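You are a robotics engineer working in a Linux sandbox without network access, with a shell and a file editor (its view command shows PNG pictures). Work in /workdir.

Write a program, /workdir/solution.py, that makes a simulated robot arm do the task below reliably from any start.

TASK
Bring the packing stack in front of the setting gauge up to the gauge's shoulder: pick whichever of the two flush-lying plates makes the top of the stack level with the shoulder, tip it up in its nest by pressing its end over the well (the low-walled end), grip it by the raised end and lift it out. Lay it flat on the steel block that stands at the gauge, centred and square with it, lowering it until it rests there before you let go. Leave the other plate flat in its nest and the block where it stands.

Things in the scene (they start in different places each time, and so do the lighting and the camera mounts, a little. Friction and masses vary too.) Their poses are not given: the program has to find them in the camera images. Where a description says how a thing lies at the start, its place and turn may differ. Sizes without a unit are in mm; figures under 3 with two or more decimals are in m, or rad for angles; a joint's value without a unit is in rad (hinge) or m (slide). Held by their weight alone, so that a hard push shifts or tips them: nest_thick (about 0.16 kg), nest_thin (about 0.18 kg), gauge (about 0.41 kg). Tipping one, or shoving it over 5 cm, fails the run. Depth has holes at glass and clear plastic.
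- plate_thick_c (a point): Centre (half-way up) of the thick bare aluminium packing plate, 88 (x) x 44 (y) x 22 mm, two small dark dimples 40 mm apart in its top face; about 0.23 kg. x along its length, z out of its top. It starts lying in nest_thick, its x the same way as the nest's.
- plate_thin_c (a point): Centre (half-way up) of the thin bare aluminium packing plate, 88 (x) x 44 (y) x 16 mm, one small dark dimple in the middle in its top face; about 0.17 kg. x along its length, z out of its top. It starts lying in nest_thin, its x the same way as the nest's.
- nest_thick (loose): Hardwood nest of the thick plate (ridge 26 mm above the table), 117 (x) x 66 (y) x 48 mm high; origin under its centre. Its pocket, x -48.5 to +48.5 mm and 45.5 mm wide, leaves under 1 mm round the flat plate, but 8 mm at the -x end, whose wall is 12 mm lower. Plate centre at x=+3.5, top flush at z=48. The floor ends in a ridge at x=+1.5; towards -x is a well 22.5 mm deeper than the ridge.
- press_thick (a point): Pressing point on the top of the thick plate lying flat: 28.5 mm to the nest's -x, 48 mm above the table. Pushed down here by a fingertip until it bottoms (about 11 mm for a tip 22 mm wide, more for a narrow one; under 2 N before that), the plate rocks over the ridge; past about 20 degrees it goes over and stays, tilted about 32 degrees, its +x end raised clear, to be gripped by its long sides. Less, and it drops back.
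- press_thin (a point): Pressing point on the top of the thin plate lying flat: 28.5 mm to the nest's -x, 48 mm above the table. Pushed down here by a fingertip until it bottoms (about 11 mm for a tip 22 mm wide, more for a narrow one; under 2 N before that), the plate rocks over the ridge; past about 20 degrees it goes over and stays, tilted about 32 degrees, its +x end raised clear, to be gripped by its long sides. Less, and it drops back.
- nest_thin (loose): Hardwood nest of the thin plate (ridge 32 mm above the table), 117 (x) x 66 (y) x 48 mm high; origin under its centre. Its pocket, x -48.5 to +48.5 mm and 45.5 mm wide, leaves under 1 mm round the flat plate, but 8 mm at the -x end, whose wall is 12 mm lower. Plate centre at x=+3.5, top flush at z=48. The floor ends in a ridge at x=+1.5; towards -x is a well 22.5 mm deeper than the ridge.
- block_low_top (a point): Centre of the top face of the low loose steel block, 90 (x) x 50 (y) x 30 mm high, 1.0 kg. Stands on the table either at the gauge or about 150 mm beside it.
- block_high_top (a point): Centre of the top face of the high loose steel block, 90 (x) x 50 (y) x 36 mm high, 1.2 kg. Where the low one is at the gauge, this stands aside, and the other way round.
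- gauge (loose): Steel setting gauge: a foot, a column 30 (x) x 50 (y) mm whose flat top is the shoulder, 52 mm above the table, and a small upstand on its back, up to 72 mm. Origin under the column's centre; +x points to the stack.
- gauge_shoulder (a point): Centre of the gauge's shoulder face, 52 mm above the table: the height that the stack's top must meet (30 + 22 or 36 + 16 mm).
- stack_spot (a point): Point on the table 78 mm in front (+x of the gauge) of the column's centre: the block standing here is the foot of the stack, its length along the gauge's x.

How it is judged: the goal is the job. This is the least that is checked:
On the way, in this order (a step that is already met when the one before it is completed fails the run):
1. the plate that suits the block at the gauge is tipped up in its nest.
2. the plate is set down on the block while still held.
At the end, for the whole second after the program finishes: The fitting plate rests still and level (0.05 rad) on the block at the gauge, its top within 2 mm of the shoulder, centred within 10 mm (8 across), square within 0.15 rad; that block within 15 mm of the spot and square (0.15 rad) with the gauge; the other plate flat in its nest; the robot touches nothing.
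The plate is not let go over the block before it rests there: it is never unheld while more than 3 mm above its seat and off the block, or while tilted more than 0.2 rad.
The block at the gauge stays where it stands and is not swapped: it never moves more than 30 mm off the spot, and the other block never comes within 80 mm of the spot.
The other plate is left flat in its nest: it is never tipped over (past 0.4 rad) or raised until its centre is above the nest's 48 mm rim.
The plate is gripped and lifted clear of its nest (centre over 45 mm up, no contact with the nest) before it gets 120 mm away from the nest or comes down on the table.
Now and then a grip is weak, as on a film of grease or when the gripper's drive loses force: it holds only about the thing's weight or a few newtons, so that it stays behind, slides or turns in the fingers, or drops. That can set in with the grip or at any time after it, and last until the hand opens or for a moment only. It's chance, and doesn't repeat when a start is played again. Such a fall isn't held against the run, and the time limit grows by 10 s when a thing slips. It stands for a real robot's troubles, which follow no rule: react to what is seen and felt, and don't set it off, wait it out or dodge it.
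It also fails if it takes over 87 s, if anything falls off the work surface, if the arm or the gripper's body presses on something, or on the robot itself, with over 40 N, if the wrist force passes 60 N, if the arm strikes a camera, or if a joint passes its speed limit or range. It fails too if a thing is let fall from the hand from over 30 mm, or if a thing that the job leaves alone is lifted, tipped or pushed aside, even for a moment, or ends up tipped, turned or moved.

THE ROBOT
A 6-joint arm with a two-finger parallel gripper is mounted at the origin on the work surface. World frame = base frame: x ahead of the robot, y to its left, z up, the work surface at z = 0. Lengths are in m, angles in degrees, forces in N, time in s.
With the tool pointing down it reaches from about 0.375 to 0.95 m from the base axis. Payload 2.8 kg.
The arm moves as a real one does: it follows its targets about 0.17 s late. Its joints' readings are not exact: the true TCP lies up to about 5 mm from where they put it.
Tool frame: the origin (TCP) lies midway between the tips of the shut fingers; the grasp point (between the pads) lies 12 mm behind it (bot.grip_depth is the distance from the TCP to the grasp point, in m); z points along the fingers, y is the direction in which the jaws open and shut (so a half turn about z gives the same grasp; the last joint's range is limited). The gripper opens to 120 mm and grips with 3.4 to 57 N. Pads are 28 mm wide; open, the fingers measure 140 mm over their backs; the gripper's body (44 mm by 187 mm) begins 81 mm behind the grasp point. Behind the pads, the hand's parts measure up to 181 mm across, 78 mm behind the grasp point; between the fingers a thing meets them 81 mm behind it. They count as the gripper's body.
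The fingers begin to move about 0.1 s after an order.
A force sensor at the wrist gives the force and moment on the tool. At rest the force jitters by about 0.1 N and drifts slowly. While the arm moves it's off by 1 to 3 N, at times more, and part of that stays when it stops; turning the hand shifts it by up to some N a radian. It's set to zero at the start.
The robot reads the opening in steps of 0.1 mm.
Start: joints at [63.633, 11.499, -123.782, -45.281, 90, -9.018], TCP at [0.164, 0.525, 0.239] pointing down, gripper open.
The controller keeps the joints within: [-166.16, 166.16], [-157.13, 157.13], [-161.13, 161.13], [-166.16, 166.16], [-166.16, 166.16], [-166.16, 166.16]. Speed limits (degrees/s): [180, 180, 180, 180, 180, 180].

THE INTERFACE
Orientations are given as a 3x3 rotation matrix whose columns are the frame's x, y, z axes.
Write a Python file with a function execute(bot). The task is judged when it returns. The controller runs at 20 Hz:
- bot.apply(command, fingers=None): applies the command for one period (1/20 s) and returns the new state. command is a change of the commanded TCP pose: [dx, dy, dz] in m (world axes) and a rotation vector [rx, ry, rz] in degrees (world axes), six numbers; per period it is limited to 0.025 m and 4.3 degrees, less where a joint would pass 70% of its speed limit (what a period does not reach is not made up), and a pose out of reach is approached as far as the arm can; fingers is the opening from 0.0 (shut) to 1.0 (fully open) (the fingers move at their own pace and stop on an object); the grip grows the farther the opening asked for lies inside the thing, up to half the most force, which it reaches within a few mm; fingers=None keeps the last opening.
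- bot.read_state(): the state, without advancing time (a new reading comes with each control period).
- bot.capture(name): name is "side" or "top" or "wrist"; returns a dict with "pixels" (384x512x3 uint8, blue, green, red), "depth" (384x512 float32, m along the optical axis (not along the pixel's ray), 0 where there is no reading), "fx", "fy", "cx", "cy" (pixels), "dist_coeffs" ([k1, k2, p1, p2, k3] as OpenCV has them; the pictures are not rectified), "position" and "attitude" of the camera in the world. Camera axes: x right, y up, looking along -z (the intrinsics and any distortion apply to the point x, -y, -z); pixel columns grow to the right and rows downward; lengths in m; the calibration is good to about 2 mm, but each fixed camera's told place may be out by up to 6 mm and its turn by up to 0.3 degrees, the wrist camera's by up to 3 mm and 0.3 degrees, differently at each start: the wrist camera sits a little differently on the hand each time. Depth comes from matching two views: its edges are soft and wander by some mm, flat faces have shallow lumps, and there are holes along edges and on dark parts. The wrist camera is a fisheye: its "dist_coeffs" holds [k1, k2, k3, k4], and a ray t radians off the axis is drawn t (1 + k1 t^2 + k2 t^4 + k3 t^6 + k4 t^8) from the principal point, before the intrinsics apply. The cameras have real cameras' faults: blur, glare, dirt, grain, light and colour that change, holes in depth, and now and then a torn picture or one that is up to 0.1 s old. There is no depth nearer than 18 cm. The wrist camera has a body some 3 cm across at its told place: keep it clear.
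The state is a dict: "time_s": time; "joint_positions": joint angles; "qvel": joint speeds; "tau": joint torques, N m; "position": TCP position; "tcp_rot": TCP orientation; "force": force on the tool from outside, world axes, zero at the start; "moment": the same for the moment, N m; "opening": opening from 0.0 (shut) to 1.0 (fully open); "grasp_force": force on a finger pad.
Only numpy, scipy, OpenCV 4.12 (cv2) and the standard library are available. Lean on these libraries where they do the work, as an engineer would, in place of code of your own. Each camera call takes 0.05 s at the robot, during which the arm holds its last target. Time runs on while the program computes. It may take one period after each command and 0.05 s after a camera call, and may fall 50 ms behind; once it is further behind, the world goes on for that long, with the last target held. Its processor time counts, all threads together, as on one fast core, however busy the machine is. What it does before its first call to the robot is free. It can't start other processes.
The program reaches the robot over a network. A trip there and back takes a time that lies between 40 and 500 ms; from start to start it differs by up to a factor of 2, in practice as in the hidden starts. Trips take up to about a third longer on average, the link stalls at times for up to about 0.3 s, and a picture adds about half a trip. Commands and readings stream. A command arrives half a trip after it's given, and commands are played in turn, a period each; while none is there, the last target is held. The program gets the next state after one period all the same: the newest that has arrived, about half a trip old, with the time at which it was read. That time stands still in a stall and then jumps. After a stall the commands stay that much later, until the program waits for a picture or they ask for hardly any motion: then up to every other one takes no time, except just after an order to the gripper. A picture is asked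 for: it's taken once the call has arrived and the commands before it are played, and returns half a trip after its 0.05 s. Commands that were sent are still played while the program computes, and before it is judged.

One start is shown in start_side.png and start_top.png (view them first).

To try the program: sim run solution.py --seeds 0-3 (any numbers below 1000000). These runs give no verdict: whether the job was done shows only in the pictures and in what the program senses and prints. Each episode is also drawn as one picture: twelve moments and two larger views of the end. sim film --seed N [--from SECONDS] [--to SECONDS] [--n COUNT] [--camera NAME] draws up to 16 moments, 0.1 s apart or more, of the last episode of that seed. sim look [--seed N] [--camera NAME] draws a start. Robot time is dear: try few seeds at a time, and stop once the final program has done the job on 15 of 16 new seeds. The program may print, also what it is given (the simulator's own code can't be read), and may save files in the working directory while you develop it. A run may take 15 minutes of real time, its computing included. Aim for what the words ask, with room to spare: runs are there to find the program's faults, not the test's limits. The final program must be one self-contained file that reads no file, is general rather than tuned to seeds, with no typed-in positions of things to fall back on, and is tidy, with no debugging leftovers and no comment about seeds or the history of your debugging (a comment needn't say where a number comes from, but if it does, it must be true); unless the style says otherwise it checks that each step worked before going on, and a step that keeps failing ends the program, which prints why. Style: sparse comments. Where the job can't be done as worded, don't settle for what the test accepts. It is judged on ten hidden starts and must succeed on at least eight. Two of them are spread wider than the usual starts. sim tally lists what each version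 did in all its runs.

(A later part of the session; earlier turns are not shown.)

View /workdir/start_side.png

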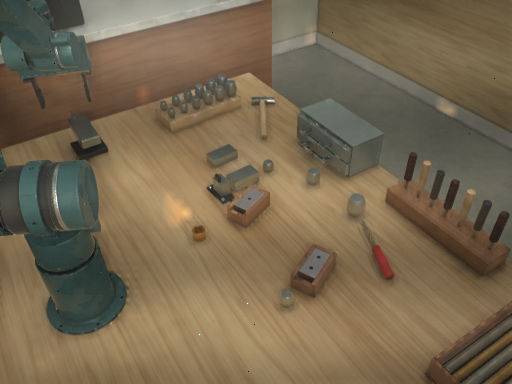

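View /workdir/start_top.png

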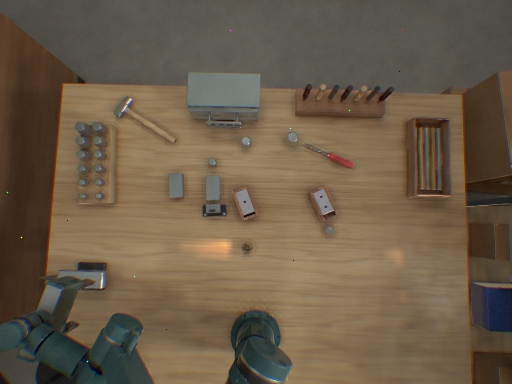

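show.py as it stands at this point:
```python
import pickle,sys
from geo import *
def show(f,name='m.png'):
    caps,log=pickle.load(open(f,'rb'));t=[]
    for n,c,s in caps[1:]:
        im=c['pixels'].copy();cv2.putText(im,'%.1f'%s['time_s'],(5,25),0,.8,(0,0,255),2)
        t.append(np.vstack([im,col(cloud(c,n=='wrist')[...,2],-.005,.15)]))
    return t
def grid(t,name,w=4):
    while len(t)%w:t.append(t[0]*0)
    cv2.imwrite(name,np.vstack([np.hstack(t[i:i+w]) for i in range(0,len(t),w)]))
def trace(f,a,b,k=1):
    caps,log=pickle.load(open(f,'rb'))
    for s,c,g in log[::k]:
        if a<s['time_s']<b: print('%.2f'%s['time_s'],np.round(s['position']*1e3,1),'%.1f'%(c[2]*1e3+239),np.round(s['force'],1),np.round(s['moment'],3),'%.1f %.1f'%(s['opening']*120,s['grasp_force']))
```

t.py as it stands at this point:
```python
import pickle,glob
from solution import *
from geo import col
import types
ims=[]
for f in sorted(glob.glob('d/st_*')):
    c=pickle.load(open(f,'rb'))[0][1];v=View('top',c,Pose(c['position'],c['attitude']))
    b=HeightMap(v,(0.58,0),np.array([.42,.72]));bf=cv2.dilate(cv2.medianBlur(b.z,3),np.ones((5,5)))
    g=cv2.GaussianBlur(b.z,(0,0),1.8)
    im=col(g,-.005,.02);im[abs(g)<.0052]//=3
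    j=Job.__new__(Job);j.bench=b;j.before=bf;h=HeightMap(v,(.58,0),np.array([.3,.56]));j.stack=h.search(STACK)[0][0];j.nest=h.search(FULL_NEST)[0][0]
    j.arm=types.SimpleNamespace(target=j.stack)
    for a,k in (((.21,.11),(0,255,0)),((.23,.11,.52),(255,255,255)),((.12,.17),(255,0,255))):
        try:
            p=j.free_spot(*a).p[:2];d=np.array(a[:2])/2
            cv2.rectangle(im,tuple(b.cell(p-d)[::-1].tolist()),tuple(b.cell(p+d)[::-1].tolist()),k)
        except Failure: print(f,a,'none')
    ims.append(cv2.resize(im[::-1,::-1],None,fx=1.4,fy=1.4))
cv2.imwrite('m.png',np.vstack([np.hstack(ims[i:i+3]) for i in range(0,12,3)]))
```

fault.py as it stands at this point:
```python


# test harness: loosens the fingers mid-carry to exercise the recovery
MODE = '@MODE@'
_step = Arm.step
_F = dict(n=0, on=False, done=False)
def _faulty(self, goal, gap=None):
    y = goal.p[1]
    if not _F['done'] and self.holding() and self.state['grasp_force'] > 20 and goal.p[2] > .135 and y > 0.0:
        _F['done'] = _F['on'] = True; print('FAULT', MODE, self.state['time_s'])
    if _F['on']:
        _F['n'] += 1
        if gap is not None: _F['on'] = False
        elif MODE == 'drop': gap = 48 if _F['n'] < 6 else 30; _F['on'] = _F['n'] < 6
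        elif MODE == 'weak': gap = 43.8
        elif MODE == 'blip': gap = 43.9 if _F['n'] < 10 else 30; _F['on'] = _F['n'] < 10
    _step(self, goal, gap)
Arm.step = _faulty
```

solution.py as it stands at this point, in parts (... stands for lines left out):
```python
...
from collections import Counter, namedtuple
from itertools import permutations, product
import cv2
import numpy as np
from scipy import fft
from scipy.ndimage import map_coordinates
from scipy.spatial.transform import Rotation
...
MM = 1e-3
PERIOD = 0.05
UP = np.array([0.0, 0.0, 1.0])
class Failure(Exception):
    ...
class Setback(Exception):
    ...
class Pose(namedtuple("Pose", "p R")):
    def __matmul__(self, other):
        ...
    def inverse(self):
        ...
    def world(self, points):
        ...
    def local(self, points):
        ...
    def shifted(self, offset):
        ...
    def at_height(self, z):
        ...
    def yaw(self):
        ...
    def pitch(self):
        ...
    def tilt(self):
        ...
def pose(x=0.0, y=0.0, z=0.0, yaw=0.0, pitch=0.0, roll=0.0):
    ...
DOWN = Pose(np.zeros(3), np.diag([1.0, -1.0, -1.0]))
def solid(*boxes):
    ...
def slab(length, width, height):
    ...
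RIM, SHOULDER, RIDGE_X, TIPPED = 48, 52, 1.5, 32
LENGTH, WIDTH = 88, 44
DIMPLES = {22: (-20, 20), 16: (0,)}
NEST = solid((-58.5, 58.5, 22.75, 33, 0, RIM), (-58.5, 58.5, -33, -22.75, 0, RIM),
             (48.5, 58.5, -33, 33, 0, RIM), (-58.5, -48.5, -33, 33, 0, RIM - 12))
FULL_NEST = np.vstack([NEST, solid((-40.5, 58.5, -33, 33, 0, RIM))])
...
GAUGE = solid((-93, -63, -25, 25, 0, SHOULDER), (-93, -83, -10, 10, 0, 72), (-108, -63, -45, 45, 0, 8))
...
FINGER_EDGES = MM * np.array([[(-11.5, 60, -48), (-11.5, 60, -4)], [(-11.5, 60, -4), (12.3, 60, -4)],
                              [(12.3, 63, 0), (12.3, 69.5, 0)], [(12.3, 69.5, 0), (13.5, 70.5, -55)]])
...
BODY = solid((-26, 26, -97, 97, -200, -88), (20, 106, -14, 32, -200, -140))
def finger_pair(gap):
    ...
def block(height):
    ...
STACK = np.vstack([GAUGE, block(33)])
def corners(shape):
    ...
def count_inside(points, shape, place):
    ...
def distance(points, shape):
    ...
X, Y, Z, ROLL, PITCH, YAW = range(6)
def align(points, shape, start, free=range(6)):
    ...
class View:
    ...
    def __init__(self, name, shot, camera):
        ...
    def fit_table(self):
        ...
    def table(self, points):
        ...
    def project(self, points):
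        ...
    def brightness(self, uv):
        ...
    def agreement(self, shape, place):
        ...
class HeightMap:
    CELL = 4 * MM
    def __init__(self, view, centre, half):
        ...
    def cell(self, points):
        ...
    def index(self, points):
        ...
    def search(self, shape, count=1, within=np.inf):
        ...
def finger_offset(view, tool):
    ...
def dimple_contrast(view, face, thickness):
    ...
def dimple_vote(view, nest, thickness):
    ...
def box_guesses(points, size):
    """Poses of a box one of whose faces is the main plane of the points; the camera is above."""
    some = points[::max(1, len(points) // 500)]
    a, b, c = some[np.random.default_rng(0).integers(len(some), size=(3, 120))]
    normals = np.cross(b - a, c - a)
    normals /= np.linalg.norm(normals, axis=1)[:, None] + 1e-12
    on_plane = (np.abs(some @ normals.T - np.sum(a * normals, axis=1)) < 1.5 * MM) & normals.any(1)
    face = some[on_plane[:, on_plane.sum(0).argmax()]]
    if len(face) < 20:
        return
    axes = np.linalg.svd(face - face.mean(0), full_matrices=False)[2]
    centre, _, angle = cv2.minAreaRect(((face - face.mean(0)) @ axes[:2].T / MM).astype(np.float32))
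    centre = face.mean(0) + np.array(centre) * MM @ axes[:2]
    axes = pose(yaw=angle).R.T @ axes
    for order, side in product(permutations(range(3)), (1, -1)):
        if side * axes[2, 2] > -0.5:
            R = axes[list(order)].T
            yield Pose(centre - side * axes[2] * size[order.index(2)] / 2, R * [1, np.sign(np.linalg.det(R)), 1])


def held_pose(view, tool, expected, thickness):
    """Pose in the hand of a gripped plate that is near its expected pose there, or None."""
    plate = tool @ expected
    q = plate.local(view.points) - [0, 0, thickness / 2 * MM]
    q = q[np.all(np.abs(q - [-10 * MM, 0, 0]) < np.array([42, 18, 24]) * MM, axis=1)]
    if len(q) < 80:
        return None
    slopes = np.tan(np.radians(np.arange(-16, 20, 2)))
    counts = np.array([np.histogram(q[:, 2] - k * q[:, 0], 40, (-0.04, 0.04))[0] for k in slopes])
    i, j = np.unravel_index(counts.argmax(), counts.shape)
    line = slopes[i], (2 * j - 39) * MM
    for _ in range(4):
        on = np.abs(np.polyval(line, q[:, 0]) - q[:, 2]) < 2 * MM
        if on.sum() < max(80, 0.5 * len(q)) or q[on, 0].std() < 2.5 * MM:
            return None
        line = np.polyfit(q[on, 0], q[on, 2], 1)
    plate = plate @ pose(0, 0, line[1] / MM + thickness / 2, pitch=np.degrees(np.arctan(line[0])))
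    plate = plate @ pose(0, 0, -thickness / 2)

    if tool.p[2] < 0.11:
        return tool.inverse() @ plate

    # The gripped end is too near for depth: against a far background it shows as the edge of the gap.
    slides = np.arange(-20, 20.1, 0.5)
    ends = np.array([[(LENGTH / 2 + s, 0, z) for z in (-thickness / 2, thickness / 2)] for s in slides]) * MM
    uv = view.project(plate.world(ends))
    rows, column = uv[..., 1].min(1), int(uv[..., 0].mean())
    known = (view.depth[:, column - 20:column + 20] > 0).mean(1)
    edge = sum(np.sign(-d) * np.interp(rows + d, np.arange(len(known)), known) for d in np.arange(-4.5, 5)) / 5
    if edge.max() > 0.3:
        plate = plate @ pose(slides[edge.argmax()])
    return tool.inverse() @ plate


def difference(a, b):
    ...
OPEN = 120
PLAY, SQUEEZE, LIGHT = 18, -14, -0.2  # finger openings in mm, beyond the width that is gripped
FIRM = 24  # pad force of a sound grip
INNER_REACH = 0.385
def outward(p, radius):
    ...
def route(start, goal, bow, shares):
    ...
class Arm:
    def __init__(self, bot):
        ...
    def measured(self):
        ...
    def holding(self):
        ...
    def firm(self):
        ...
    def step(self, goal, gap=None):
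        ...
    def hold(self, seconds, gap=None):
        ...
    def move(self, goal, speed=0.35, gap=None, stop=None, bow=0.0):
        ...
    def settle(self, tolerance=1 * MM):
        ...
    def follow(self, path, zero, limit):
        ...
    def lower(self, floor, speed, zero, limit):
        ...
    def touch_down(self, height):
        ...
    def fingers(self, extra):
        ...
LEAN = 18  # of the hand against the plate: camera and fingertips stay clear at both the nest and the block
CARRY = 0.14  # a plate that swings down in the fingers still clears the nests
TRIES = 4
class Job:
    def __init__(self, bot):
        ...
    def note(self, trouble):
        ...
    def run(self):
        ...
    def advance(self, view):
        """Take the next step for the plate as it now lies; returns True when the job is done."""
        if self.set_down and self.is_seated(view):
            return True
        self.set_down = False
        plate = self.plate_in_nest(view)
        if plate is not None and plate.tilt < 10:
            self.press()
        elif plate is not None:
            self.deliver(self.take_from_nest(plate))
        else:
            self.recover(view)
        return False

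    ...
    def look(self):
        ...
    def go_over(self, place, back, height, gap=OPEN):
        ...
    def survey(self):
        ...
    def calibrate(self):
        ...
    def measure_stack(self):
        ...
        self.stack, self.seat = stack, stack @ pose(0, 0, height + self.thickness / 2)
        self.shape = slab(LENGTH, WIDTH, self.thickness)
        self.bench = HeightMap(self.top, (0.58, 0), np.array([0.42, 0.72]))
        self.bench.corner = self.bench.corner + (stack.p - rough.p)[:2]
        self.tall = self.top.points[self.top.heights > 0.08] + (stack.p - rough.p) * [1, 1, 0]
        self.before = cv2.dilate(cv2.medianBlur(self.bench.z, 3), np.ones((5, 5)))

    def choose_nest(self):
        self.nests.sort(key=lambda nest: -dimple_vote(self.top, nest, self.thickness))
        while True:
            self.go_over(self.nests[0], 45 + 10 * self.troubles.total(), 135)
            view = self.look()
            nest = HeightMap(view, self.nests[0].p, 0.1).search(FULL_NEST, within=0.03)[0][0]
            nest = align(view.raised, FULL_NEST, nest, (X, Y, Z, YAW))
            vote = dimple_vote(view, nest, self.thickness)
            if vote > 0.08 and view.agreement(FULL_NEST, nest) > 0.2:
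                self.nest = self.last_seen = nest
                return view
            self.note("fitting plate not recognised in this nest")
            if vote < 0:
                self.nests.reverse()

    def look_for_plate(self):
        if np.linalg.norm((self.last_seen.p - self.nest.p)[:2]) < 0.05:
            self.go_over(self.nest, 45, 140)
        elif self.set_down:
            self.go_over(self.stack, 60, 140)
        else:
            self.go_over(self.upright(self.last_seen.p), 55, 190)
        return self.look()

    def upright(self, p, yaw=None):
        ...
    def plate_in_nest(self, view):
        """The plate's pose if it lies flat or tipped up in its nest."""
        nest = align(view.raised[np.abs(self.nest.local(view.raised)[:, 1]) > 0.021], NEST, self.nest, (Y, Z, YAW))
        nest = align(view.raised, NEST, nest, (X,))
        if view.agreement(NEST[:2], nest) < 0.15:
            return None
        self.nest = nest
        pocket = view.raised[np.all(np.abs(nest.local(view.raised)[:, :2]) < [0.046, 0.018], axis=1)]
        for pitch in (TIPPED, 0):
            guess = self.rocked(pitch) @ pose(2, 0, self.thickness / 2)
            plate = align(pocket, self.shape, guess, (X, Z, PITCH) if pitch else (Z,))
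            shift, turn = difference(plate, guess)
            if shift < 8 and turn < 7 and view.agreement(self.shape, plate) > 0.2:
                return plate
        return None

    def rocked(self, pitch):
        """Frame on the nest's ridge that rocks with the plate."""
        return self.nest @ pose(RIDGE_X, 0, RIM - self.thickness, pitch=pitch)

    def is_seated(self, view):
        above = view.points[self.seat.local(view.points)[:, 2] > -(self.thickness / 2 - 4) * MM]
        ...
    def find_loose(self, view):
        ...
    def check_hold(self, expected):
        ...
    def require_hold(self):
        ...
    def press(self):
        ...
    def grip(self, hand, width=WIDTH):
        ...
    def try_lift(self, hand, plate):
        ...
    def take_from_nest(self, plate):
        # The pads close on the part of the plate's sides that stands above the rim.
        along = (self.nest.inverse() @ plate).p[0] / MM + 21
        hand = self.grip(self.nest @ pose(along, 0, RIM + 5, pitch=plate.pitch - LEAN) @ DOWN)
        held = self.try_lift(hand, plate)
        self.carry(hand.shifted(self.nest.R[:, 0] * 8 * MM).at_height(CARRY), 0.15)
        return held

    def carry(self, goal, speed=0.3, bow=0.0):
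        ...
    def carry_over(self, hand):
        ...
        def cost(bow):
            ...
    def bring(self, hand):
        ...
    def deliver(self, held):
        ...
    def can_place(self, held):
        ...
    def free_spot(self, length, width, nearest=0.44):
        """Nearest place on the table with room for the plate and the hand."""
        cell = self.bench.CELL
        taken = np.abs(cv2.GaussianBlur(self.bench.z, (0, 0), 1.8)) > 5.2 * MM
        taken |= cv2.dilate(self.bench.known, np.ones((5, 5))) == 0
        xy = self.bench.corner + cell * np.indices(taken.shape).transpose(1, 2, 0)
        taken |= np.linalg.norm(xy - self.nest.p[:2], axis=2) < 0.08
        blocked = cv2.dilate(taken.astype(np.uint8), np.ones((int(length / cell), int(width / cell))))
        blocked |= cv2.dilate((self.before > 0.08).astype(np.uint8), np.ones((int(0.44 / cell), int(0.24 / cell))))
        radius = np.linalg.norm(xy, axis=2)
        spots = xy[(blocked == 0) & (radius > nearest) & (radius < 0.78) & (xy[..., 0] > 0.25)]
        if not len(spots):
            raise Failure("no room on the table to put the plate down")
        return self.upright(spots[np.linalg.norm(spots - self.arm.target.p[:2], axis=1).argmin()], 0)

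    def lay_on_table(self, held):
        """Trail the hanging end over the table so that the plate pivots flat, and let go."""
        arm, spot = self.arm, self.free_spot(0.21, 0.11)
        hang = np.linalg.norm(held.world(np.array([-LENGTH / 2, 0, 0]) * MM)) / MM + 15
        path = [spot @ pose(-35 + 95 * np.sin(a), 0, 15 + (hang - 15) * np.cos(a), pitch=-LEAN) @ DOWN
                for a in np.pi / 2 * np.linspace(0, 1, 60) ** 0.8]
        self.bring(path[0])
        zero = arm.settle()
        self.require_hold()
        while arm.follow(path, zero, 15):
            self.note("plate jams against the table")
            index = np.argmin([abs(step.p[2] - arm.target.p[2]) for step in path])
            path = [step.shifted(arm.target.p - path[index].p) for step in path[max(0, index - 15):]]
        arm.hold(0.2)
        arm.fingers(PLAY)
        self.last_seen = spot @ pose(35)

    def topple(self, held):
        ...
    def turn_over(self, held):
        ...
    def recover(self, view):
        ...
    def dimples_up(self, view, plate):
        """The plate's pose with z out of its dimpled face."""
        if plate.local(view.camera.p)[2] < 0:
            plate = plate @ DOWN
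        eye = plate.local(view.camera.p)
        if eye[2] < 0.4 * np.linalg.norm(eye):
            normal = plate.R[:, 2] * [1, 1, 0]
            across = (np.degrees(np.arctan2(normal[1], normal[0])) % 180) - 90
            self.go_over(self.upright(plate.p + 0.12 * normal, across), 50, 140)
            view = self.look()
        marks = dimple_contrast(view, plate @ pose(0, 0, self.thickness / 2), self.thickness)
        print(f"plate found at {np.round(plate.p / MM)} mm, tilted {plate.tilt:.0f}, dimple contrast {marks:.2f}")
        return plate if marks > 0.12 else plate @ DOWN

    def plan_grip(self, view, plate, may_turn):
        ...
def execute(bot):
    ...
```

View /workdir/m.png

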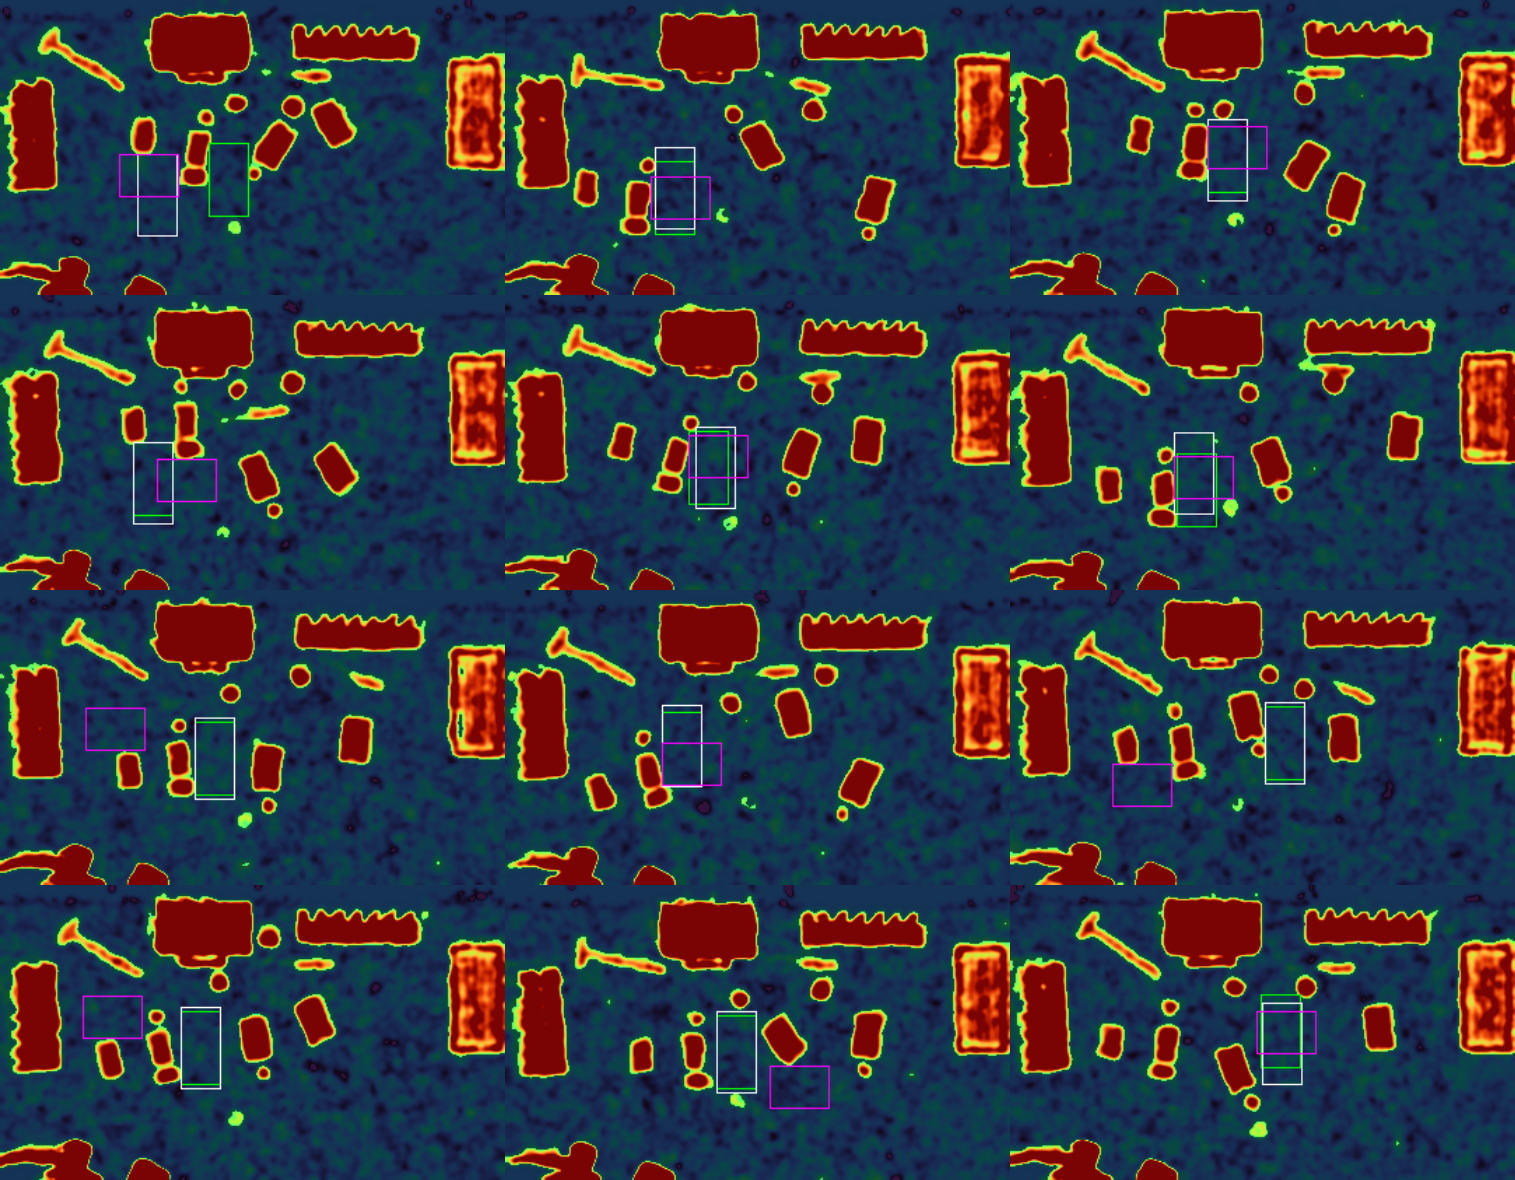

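```bash
cd /workdir; python3 - <<'E'
exec(open('ed.py').read())
rep("> 5.2 * MM","> 4.8 * MM")
between("        spots = xy[(blocked == 0)","    def lay_on_table",'''        free = (blocked == 0) & (radius > nearest) & (radius < 0.78)
        if not free.any():
            raise Failure("no room on the table to put the plate down")
        spare = np.minimum(cv2.distanceTransform(1 - blocked, cv2.DIST_L2, 3) * cell, 0.025)
        cost = np.linalg.norm(xy - self.arm.target.p[:2], axis=2) - 6 * spare
        return self.upright(xy[free][cost[free].argmin()], 0)

''')
save()
E
python3 - <<'E'
s=open('/workdir/fault.py').read()
s=s.replace("goal.p[2] > .135 and y > 0.0:","(@WHEN@):").replace("    y = goal.p[1]\n","    y = goal.p[1]; z = goal.p[2]; down = z < self.target.p[2] - 1e-5; _F['hi'] = _F.get('hi') or (self.holding() and self.state['grasp_force'] > 20 and z > .135)\n")
open('/workdir/fault.py','w').write(s)
E
cat > mk.sh <<'E'
(cat solution.py; sed "s/@MODE@/$1/; s/@WHEN@/$2/" fault.py; cat rec.py) > dev_$3.py
E
sh mk.sh drop "z>.135 and y>0" a; sh mk.sh drop "z>.11" b; sh mk.sh weak "_F['hi'] and down and z<.08" c;  sh mk.sh blip "_F['hi'] and down and z<.12" d
sim run dev_a.py --seeds 8; sim run dev_b.py --seeds 10; sim run dev_c.py --seeds 11; sim run dev_d.py --seeds 12
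```

```text
seed 8: ran (61.43 s, 0.62 s of it while the program computed)
  peaks (forces smoothed over 0.04 s; joint_speed as a share of its limit): {'wrist_N': 14.04, 'joint_speed': 0.68}
  printed:
    block 30.0 mm high: taking the 22 mm plate
    FAULT drop 19.5083
    20.2 s: plate slipped out of the fingers
    plate found at [496.  63.  10.] mm, tilted 1, dimple contrast -0.00
    plate found at [452.  98.  10.] mm, tilted 0, dimple contrast 1.18
    plate off its seat by [-0.9 -0.1  0.1] mm, turned 0.5, tilted 0.5
    done: the stack is level with the shoulder
    REC /workdir/d/r_219236843.pk t=59.9
seed 8 drawn, picture: /workdir/pics/film_25_8.png
1 run
seed 10: ran (28.32 s, 1.43 s of it while the program computed)
  peaks (forces smoothed over 0.04 s; joint_speed as a share of its limit): {'wrist_N': 12.52, 'joint_speed': 0.31}
  printed:
    block 30.1 mm high: taking the 22 mm plate
    FAULT drop 19.3
    20.1 s: plate slipped out of the fingers
    plate found at [583.   2.  43.] mm, tilted 19, dimple contrast 0.02
    22.0 s: no room to grip the plate where it lies
    plate found at [583.   0.  43.] mm, tilted 19, dimple contrast 0.02
    23.4 s: no room to grip the plate where it lies
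    plate found at [583.   1.  43.] mm, tilted 19, dimple contrast 0.02
    24.9 s: no room to grip the plate where it lies
    plate found at [583.   1.  43.] mm, tilted 19, dimple contrast -0.00
    26.5 s: no room to grip the plate where it lies
    stopped: no room to grip the plate where it lies (4 times)
    REC /workdir/d/r_219297917.pk t=26.8
seed 10 drawn, picture: /workdir/pics/film_26_10.png
1 run
seed 11: ran (35.88 s, 0.54 s of it while the program computed)
  peaks (forces smoothed over 0.04 s; joint_speed as a share of its limit): {'wrist_N': 6.49, 'joint_speed': 0.58}
  printed:
    block 36.0 mm high: taking the 16 mm plate
    FAULT weak 22.2667
    plate off its seat by [-1.   0.   0.3] mm, turned 0.1, tilted 0.4
    done: the stack is level with the shoulder
    REC /workdir/d/r_219371241.pk t=34.4
seed 11 drawn, picture: /workdir/pics/film_27_11.png
1 run
seed 12: ran (58.12 s, 0.67 s of it while the program computed)
  peaks (forces smoothed over 0.04 s; joint_speed as a share of its limit): {'wrist_N': 12.86, 'joint_speed': 0.38}
  printed:
    block 35.9 mm high: taking the 16 mm plate
    20.2 s: plate slipped out of the fingers
    FAULT blip 33.7833
    35.8 s: plate slipped out of the fingers
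    plate found at [588. 263.  43.] mm, tilted 0, dimple contrast 1.12
    plate off its seat by [-0.7  0.1  0.1] mm, turned 0.3, tilted 0.3
    done: the stack is level with the shoulder
    REC /workdir/d/r_219501587.pk t=56.5
seed 12 drawn, picture: /workdir/pics/film_28_12.png
1 run
```

```bash
cd /workdir; python3 -c "
from show import *
grid(show('d/r_219297917.pk')[3:5]+show('d/r_219501587.pk')[3:9],'m.png')
trace('d/r_219501587.pk',17,21,2);print();trace('d/r_219371241.pk',22,32,5)"
```

View /workdir/m.png

```text
17.11 [ 608.6 -329.4   56.2] 56.4 [-0.3  0.2  0.5] [-0.012  0.198  0.014] 62.0 0.0
17.21 [ 608.6 -329.3   56.1] 55.6 [-0.3  0.2  0.5] [-0.005  0.179 -0.001] 62.0 0.0
17.29 [ 608.5 -329.3   56. ] 54.8 [-0.3  0.2  0.3] [-0.01   0.185  0.013] 62.0 0.0
17.39 [ 608.5 -329.3   56. ] 54.0 [-0.3  0.2  0.4] [-0.01   0.188  0.012] 62.0 0.0
17.51 [ 608.5 -329.3   56. ] 53.2 [-0.3  0.2  0.4] [-0.013  0.195  0.003] 62.0 0.0
17.61 [ 608.5 -329.3   55.9] 52.4 [-0.3  0.2  0.4] [-0.006  0.18   0.013] 62.0 0.0
17.62 [ 608.5 -329.3   55.9] 52.4 [-0.4  0.2  0.4] [-0.013  0.184 -0.003] 62.0 0.0
17.67 [ 608.5 -329.3   55.9] 52.4 [-0.3  0.2  0.4] [-0.012  0.178  0.01 ] 62.0 0.0
17.77 [ 608.5 -329.3   55.7] 52.4 [-0.6  0.   0.4] [-0.009  0.17  -0.006] 62.0 0.0
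17.98 [ 608.2 -329.    54. ] 52.4 [-0.4  0.2  0.8] [0.007 0.19  0.036] 62.0 0.0
18.07 [ 608.6 -329.4   53.6] 52.4 [-0.5  0.3  0.6] [-0.029  0.18   0.008] 62.0 0.0
18.18 [ 608.5 -329.3   52.6] 52.4 [-0.2  0.2  0.2] [-0.008  0.181  0.02 ] 62.0 0.0
18.28 [ 608.4 -329.2   52. ] 52.4 [-0.4  0.5  0.3] [-0.025  0.175  0.024] 62.0 0.0
18.38 [ 608.5 -329.3   51.9] 52.4 [-0.4  0.4  0.5] [-0.009  0.177  0.031] 61.0 0.0
18.48 [ 608.4 -329.4   51.9] 52.4 [-0.5  0.3 -0. ] [-0.072  0.219  0.011] 43.6 28.5
18.54 [ 608.4 -329.4   51.9] 52.4 [-0.6  0.1  0.4] [-0.014  0.233  0.01 ] 43.6 28.5
18.56 [ 608.4 -329.4   51.9] 52.8 [-0.7  0.   0.4] [-0.041  0.226  0.009] 43.6 28.5
18.66 [ 608.4 -329.4   51.9] 56.1 [-0.5 -0.1  0.2] [-0.087  0.225  0.013] 43.6 28.5
18.84 [ 608.4 -329.4   51.9] 60.7 [-0.4 -0.1  0.2] [-0.104  0.221 -0.003] 43.9 5.0
18.98 [ 608.4 -329.4   51.9] 63.9 [-0.4 -0.2  0.1] [-0.107  0.208  0.018] 43.9 5.0
19.08 [ 608.4 -329.4   51.9] 64.4 [-0.5 -0.1  0.1] [-0.113  0.233  0.017] 43.9 5.0
19.18 [ 608.4 -329.4   51.9] 64.4 [-0.5 -0.2  0.1] [-0.103  0.225  0.002] 43.9 5.0
19.28 [ 608.4 -329.4   51.9] 64.4 [-0.4 -0.2  0.1] [-0.131  0.213  0.013] 43.9 5.0
19.38 [ 608.4 -329.4   51.8] 64.4 [-0.4 -0.1  0.2] [-0.118  0.225  0.01 ] 43.9 5.0
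20.28 [ 608.7 -329.2   64. ] 68.8 [-0.1  0.4  0.5] [-0.012  0.195 -0.003] 30.0 0.0
20.39 [ 608.6 -329.2   64. ] 80.8 [-0.1  0.3  0.3] [-0.014  0.194  0.004] 30.0 0.0
20.49 [ 608.6 -329.2   63.9] 96.4 [-0.1  0.3  0.3] [-0.019  0.173  0.013] 30.0 0.0
20.56 [ 608.6 -329.2   63.9] 110.8 [-0.1  0.3  0.4] [-0.027  0.199  0.013] 30.0 0.0
20.66 [ 608.6 -329.1   63.9] 119.4 [-0.2  0.4  0.3] [-0.032  0.184  0.021] 30.0 0.0
20.78 [ 608.6 -329.1   63.9] 120.8 [-0.1  0.3  0.3] [-0.023  0.183  0.007] 30.0 0.0
20.88 [ 608.1 -328.8   64.5] 123.3 [-0.5  0.4 -0.4] [-0.03   0.195  0.011] 30.0 0.0
20.98 [ 607.8 -328.6   70.3] 127.5 [ 0.2  0.7 -0.2] [-0.011  0.194  0.009] 30.0 0.0

22.07 [551.5 178.8 138.3] 101.1 [-0.1 -0.1 -0.6] [ 0.008 -0.371  0.006] 43.6 28.5
22.29 [554.8 179.3 130.9] 76.9 [ 0.7  0.6 -1.4] [ 0.051 -0.445  0.009] 43.6 28.5
22.52 [552.8 179.  114.2] 58.6 [ 0.1  0.2 -1.4] [ 0.017 -0.396  0.002] 43.6 28.5
22.83 [551.9 178.8  85.1] 51.8 [ 0.7 -0.1 -0.9] [ 0.013 -0.399 -0.005] 43.6 28.5
23.00 [551.4 179.   72.5] 51.8 [-0.7  0.5 -0.2] [ 0.035 -0.364 -0.003] 43.9 4.6
24.03 [551.5 178.9  51.4] 52.4 [0.4 0.3 0.1] [ 0.019 -0.385  0.016] 43.9 4.3
24.28 [551.5 178.9  51.3] 53.3 [0.5 0.3 0.1] [ 0.008 -0.364 -0.007] 43.9 4.3
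24.51 [548.7 178.5  50. ] 53.3 [-0.4  0.7  0.8] [ 0.02  -0.263  0.007] 43.9 4.3
25.43 [550.8 179.1  52.7] 53.8 [-0.2 -0.3 -1.2] [ 0.026 -0.44  -0.03 ] 43.9 4.1
25.61 [551.  178.9  52.8] 54.0 [-0.2 -0.2 -1. ] [ 0.038 -0.429 -0.021] 43.9 4.1
26.61 [550.6 178.7  53.4] 54.0 [-0.4 -0.2 -0.8] [ 0.001 -0.496  0.018] 43.9 4.0
26.86 [550.7 178.8  53.4] 55.0 [-0.5 -0.1 -0.8] [ 0.007 -0.48   0.001] 43.9 4.0
27.10 [550.6 178.8  53.5] 55.0 [-0.2 -0.3 -0.6] [ 0.015 -0.518  0.004] 43.9 4.0
27.29 [550.4 179.   53.8] 55.0 [ 0.   0.  -0.5] [ 0.043 -0.529  0.009] 43.9 4.0
27.62 [550.7 178.7  54.4] 55.0 [ 0.4 -0.6 -0.9] [ 0.024 -0.592  0.003] 43.9 3.9
27.82 [550.5 178.7  54.5] 55.0 [ 0.1 -0.1 -0.8] [ 0.038 -0.564 -0.005] 43.9 3.9
28.09 [550.5 178.7  54.5] 53.4 [-0.  -0.1 -0.8] [ 0.028 -0.56   0.009] 43.9 3.9
28.27 [550.5 178.7  54.5] 51.8 [-0.1 -0.1 -0.8] [ 0.02  -0.538  0.006] 43.9 3.9
28.62 [550.3 178.7  53.9] 50.2 [ 0.1  0.1 -0.7] [ 0.018 -0.578  0.01 ] 43.9 3.9
28.82 [549.7 178.6  52.4] 49.2 [ 0.3 -0.   0.1] [ 0.045 -0.517  0.001] 43.9 3.9
29.02 [549.7 178.6  51. ] 48.9 [-0.6 -0.1 -0.2] [ 0.025 -0.407  0.006] 43.9 3.9
29.35 [550.9 178.8  49.2] 48.4 [-0.7 -0.1 -0.2] [ 0.006 -0.378 -0.006] 43.9 3.9
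29.62 [551.2 178.8  48.8] 48.0 [-0.6 -0.3 -0.1] [ 0.004 -0.387  0.006] 43.9 3.9
29.87 [551.3 178.8  48.5] 47.5 [-0.6 -0.1  0.1] [ 0.005 -0.376  0.007] 43.9 3.9
30.08 [551.3 178.8  48.1] 47.1 [-0.7 -0.2  0.2] [ 0.019 -0.393  0.017] 43.9 3.9
30.38 [551.4 178.8  47.9] 48.7 [-2.4 -0.6  4.1] [-0.11   0.326  0.04 ] 43.9 4.0
30.57 [551.6 178.8  47.6] 48.7 [-2.2 -0.5  6.6] [-0.131  0.547  0.062] 43.9 4.1
31.50 [551.7 178.9  47.5] 48.7 [-2.  -0.5  6.3] [-0.11   0.488  0.052] 43.9 4.2
31.75 [551.7 178.8  47.4] 48.7 [-2.  -0.5  6.4] [-0.12   0.493  0.045] 43.9 4.2
```

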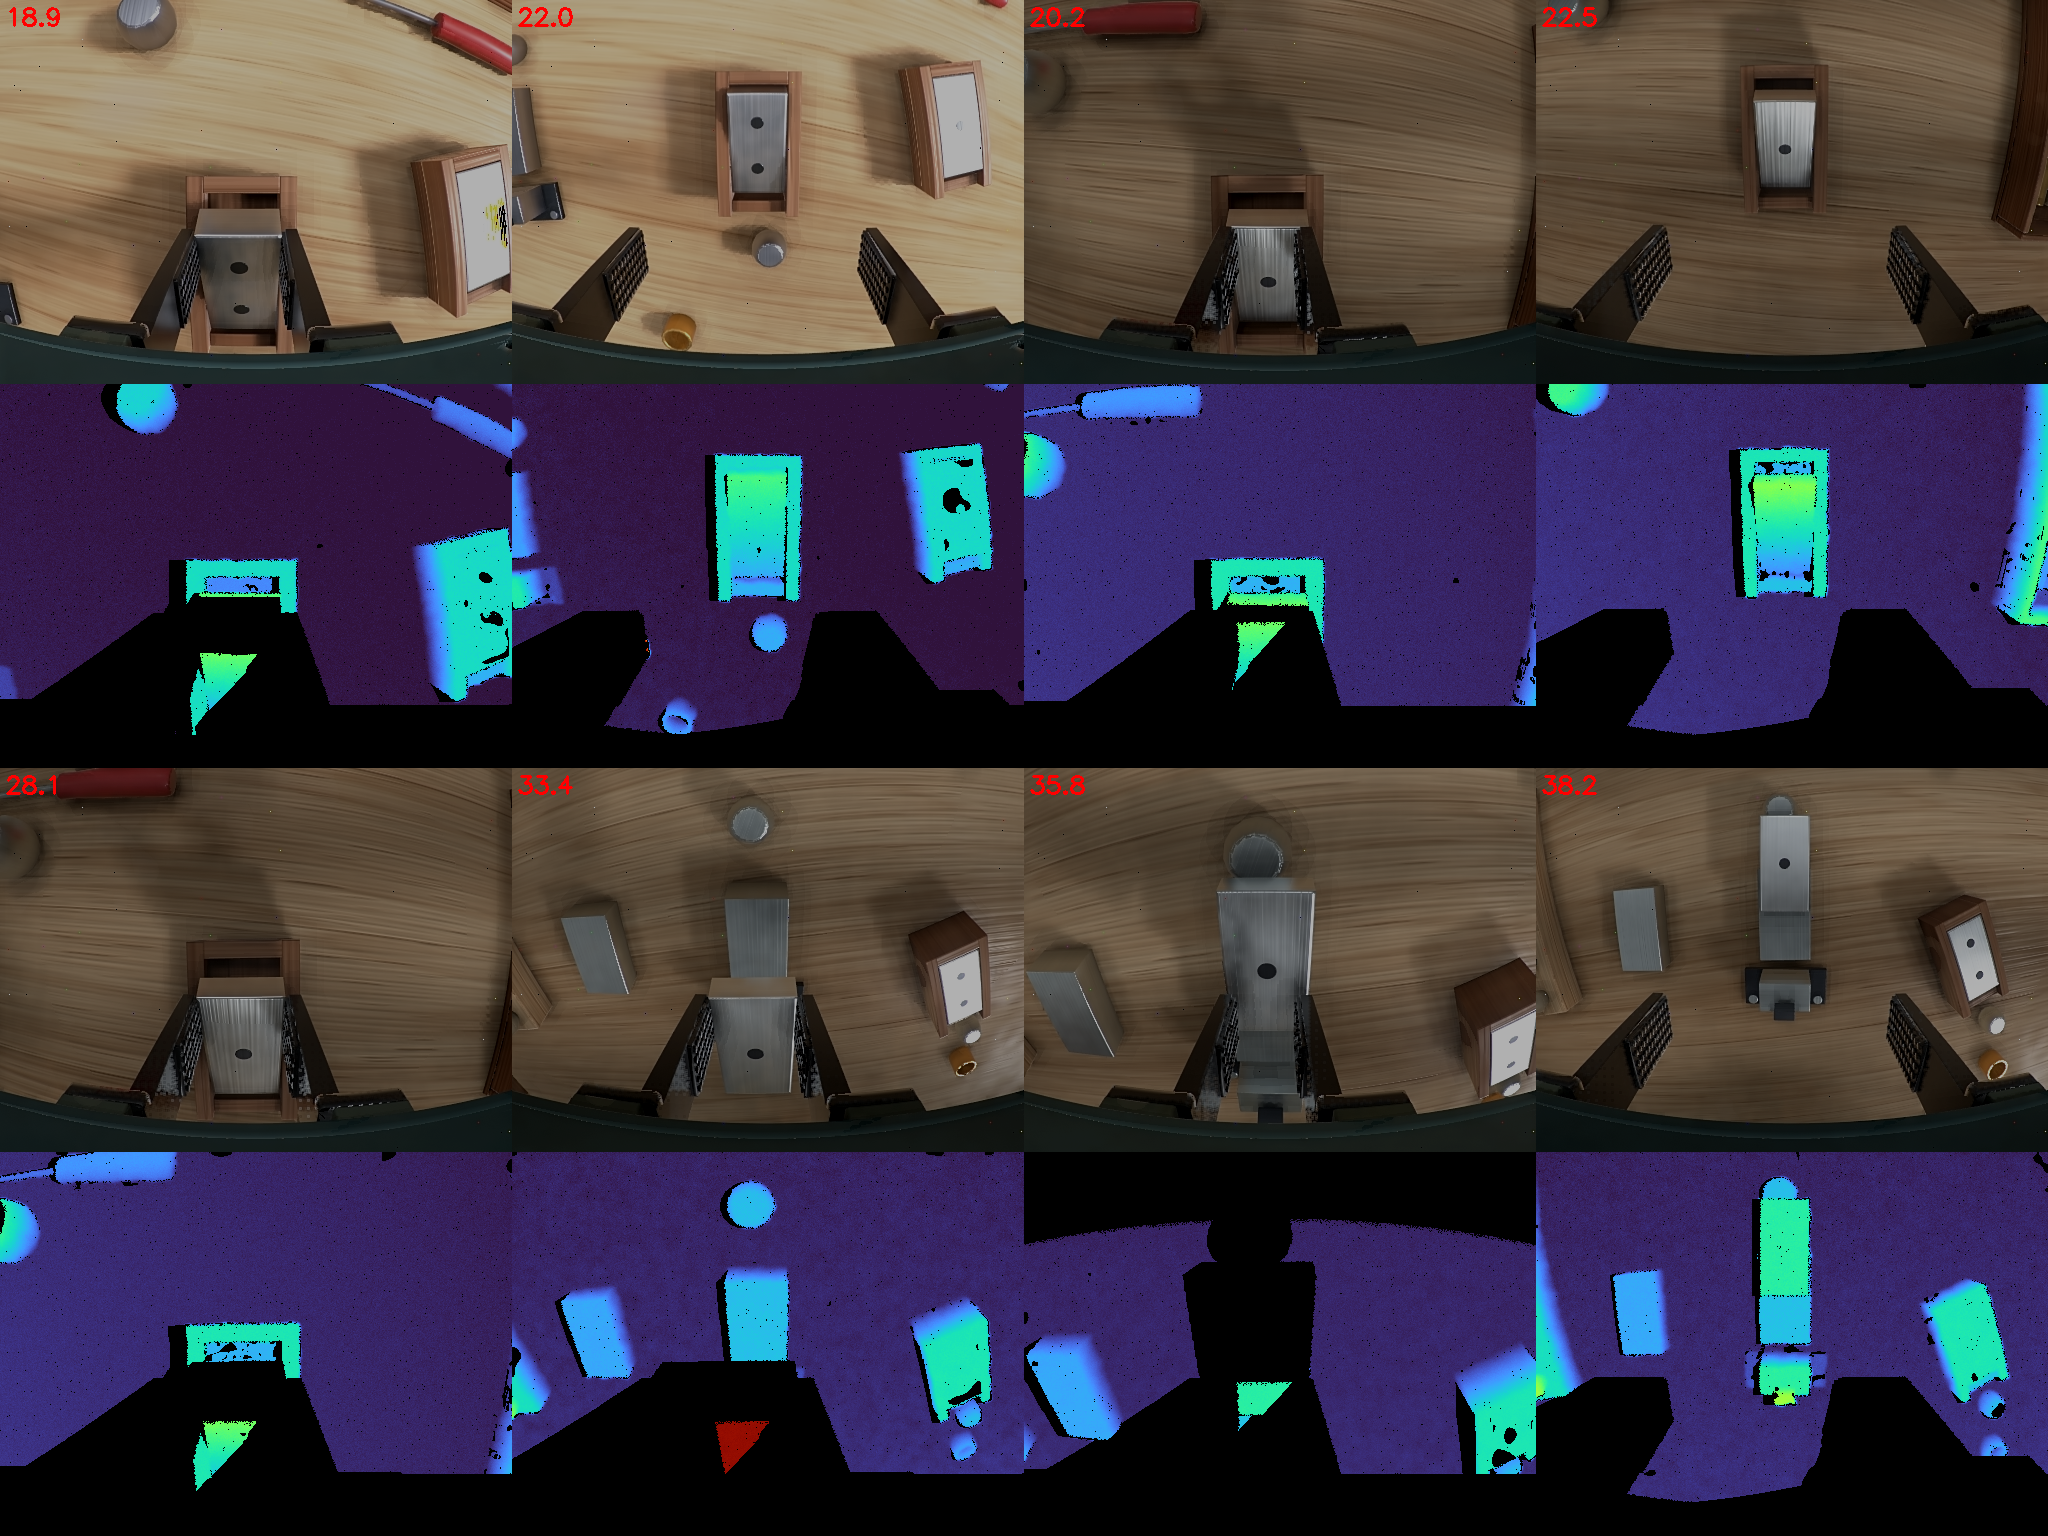

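```bash
cd /workdir; python3 - <<'E'
exec(open('ed.py').read())
between("        for pitch in (TIPPED, 0):","    def rocked",'''        guesses = [self.rocked(pitch) @ pose(2, 0, self.thickness / 2) for pitch in (0, TIPPED / 2, TIPPED)]
        fits = [align(pocket, self.shape, guess, (X, Z, PITCH)) for guess in guesses]
        plate = max(fits, key=lambda fit: view.agreement(self.shape, fit))
        x, _, z = nest.local(plate.p) / MM
        if view.agreement(self.shape, plate) > 0.25 and abs(x) < 12 and z < RIM + 4 and plate.tilt < 42:
            return plate
        return None

    def raised_corner(self, plate):
        """The top of the plate's +x end, in mm in the nest's frame."""
        return (self.nest.inverse() @ plate @ pose(LENGTH / 2, 0, self.thickness / 2)).p / MM

''')
rep('"""The plate\'s pose if it lies flat or tipped up in its nest."""','"""The plate\'s pose if it lies in its nest\'s pocket, flat or tipped."""')
rep("plate is not None and plate.tilt < 10:","plate is not None and self.raised_corner(plate)[2] < RIM + 11:")
between("        along = (self.nest.inverse() @ plate)","        held = self.try_lift(hand, plate)\n        self.carry(hand.shifted(self.nest",'''        x, _, z = self.raised_corner(plate)
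        lean = plate.pitch - LEAN
        tip = RIM + 2.2 + 12 * abs(np.sin(np.radians(lean)))
        hand = self.grip(self.nest @ pose(x - 11, 0, max(tip, z - 18), pitch=lean) @ DOWN)
''')
between("    def choose_nest(self):","    def look_for_plate",'''    def choose_nest(self):
        """Weigh the dimples of both plates as seen from above and close up, since glare can hide them."""
        votes = np.array([dimple_vote(self.top, nest, self.thickness) for nest in self.nests], float)
        looks, pick = np.zeros(2), votes.argmax()
        while True:
            self.go_over(self.nests[pick] @ pose(0, 40 * looks[pick]), 45, 135 + 15 * looks[pick])
            looks[pick] += 1
            view = self.look()
            nest = HeightMap(view, self.nests[pick].p, 0.1).search(FULL_NEST, within=0.03)[0][0]
            nest = align(view.raised, FULL_NEST, nest, (X, Y, Z, YAW))
            found = view.agreement(FULL_NEST, nest) > 0.2
            if found:
                votes[pick] += dimple_vote(view, nest, self.thickness)
            if found and votes[pick] - votes[1 - pick] > 0.25:
                self.nest = self.last_seen = nest
                return view
            self.note("fitting plate not recognised in this nest")
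            pick = votes.argmax() if np.ptp(votes) > 0.25 else 1 - pick

''')
between("        eye = plate.local(view.camera.p)\n","        print(f\"plate found",'''        face = plate @ pose(0, 0, self.thickness / 2)
        eye = face.local(view.camera.p)
        marks = dimple_contrast(view, face, self.thickness) if eye[2] > 0.3 * np.linalg.norm(eye) else 0
        if marks < 0.2:  # seen edge-on, or perhaps in glare
            normal = plate.R[:, 2] * [1, 1, 0] if plate.tilt > 45 else 0.5 * self.stack.R[:, 1]
            across = np.degrees(np.arctan2(normal[1], normal[0])) % 180 - 90
            self.go_over(self.upright(plate.p + 0.12 * normal, across), 50, 150)
            marks = dimple_contrast(self.look(), face, self.thickness)
''')
rep("marks > 0.12","marks > 0.15")
between("            R = axes[list(order)].T","def held_pose",'''            R = axes[list(order)].T
            guess = Pose(centre - side * axes[2] * size[order.index(2)] / 2, R * [1, np.sign(np.linalg.det(R)), 1])
            hidden = size[0] - np.ptp(face @ R[:, 0]) if order[0] != 2 else 0
            for shift in (-hidden / 2, hidden / 2) if hidden > 10 * MM else (0,):
                yield guess.shifted(shift * R[:, 0])


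''')
save()
E
cat > t.py <<'E'
import pickle,glob,time,sys,types
from solution import *
np.set_printoptions(precision=1,suppress=True)
cam=lambda c:Pose(c['position'],c['attitude'])
for f,t in (('d/r_219297917.pk',22),('d/r_219501587.pk',16),('d/r_219236843.pk',22),('d/r_219010308.pk',16),('d/r_218836515.pk',22),('d/r_219371241.pk',16)):
    caps,log=pickle.load(open(f,'rb'));print(f)
    j=Job.__new__(Job);j.thickness=t;j.shape=slab(88,44,t)
    j.top=View('top',caps[0][1],cam(caps[0][1]));h=HeightMap(j.top,(.58,0),np.array([.3,.56]))
    rough=max([n for n,e in h.search(FULL_NEST,2)],key=lambda n:dimple_vote(j.top,n,t))
    V=lambda i:View('wrist',caps[i][1],cam(caps[i][1]))
    v=V(2);j.nest=align(v.raised,FULL_NEST,HeightMap(v,rough.p,.1).search(FULL_NEST,within=.03)[0][0],(X,Y,Z,YAW))
    j.bench=HeightMap(j.top,(.58,0),np.array([.42,.72]));j.bench.corner=j.bench.corner+(j.nest.p-rough.p)[:2];j.before=cv2.dilate(cv2.medianBlur(j.bench.z,3),np.ones((5,5)))
    for i in range(2,min(len(caps),12)):
        if caps[i][2]['opening']<.9: continue
        v=V(i);t0=time.process_time();p=j.plate_in_nest(v);t1=time.process_time();l=j.find_loose(v);t2=time.process_time()
        d=lambda p:None if p is None else (j.nest.local(p.p)*1e3,round(p.tilt),round(v.agreement(j.shape,p),2))
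        print(' ',i,'%.2f %.2f'%(t1-t0,t2-t1),j.nest.p*1e3,d(p),p and j.raised_corner(p),d(l))
E
OPENBLAS_NUM_THREADS=1 python3 t.py
```

```text
d/r_219297917.pk
  2 0.16 0.12 [557.1  -4.6  -4.3] (array([ 3. ,  0. , 36.9]), 0, np.float64(0.99)) [47.   0.  47.8] None
  3 0.18 0.32 [558.4  -4.6  -4.3] (array([-3. , -0. , 35.8]), 32, np.float64(0.96)) [28.7 -0.  68.2] (array([-3. , -0.9, 35.8]), 32, np.float64(0.96))
  5 0.18 0.31 [558.3  -4.7  -4.3] (array([ 3.9,  0. , 37.9]), 18, np.float64(0.99)) [42.2  0.  62.2] (array([ 4.2,  0. , 38. ]), 18, np.float64(0.99))
  6 0.18 0.31 [558.4  -4.8  -4.2] (array([ 3.5,  0. , 37.8]), 18, np.float64(0.99)) [41.8  0.  62.1] (array([ 3.8, -0.5, 37.9]), 18, np.float64(0.98))
  7 0.18 0.32 [558.5  -4.6  -4.3] (array([ 3.8,  0. , 38. ]), 18, np.float64(0.99)) [42.1  0.  62.3] (array([ 4.1, -0.6, 38.1]), 18, np.float64(0.99))
  8 0.18 0.34 [558.4  -4.6  -4.3] (array([ 3.5,  0. , 37.9]), 18, np.float64(0.98)) [41.9  0.  62.1] (array([ 3.8, -0.4, 38. ]), 18, np.float64(0.98))
d/r_219501587.pk
  2 0.17 0.26 [ 591.8 -332.5   -0.6] (array([ 3.1,  0. , 39.9]), 0, np.float64(1.0)) [47.1  0.  47.9] (array([ -35. , -240.5,   35.6]), 89, np.float64(0.62))
  3 0.18 0.43 [ 592.1 -332.5   -0.6] (array([-1.9,  0. , 39. ]), 31, np.float64(1.0)) [31.5  0.  68.8] (array([-1.9,  0.3, 39.1]), 31, np.float64(0.99))
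  5 0.17 0.41 [ 592.  -332.4   -0.6] (array([-2.8, -0. , 38.5]), 30, np.float64(0.99)) [31.3 -0.  67.5] (array([-2.8, -0.5, 38.5]), 30, np.float64(0.99))
  9 0.02 0.16 [ 592.  -332.4   -0.6] None None (array([ 57.6, 590.4,  43.8]), 0, np.float64(0.95))
d/r_219236843.pk
  2 0.18 0.14 [488.8 -38.   -1.6] (array([ 1.7, -0. , 36.8]), 0, np.float64(0.97)) [45.7 -0.  47.7] None
  3 0.18 0.32 [489.1 -38.2  -1.6] (array([-3.4, -0. , 35.6]), 31, np.float64(0.98)) [28.4 -0.  67.9] (array([-3.5, -0.4, 35.5]), 31, np.float64(0.98))
  5 0.16 0.26 [488.7 -38.4  -1.9] None None (array([ -1.4, 100.8,  10.8]), 179, np.float64(1.0))
  6 0.16 0.15 [488.6 -39.3  -1.7] None None (array([-48.1, 133.3,  10.8]), 180, np.float64(0.99))
  11 0.15 0.16 [488.9 -39.9  -0.8] None None (array([ -1. , 252. ,  39.9]), 1, np.float64(1.0))
d/r_219010308.pk
  2 0.16 0.01 [ 567.6 -232.5   -1.1] (array([ 1.6, -0. , 39.9]), 0, np.float64(0.97)) [45.6 -0.  47.9] None
  3 0.17 0.20 [ 567.8 -232.7   -1. ] (array([-1.5, -0. , 39.2]), 32, np.float64(0.99)) [31.7 -0.  69.2] (array([-1.5, -0.4, 39.2]), 32, np.float64(0.99))
  5 0.16 0.34 [ 567.8 -233.    -1.5] None None (array([-19.7, 284.5,  22.5]), 90, np.float64(0.99))
  6 0.02 0.32 [ 567.8 -233.    -1.5] None None (array([ 57.8, 273. ,  38.9]), 31, np.float64(1.0))
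  7 0.15 0.26 [ 568.3 -232.    -1.4] None None (array([-135.2,   72. ,    8.7]), 180, np.float64(0.99))
d/r_218836515.pk
  2 0.18 0.01 [ 450.3 -287.4   -2.1] (array([ 1.7, -0. , 36.8]), 0, np.float64(0.97)) [45.8 -0.  47.6] None
  3 0.18 0.20 [ 450.8 -287.7   -2.1] (array([-3.1, -0. , 35.9]), 31, np.float64(0.98)) [28.8 -0.  68.2] (array([-3.2, -1.4, 35.8]), 31, np.float64(0.98))
  7 0.04 0.15 [ 450.8 -287.7   -2.1] None None (array([-78.4, 506.5,  10.3]), 1, np.float64(0.99))
d/r_219371241.pk
  2 0.18 0.42 [560.3 -77.3  -3.9] (array([ 1.3, -0. , 40. ]), 0, np.float64(0.98)) [45.4 -0.  47.9] (array([130.3, 216.5,  27.8]), 0, np.float64(0.63))
  3 0.18 0.33 [560.4 -77.4  -3.8] (array([-1.6,  0. , 38.8]), 31, np.float64(0.98)) [32.1  0.  68.2] (array([-1.7, -0.2, 38.8]), 31, np.float64(0.98))
  10 0.15 0.29 [558.3 -79.1  -3.2] None None (array([131.9, 219. ,  43.2]), 0, np.float64(0.99))
```

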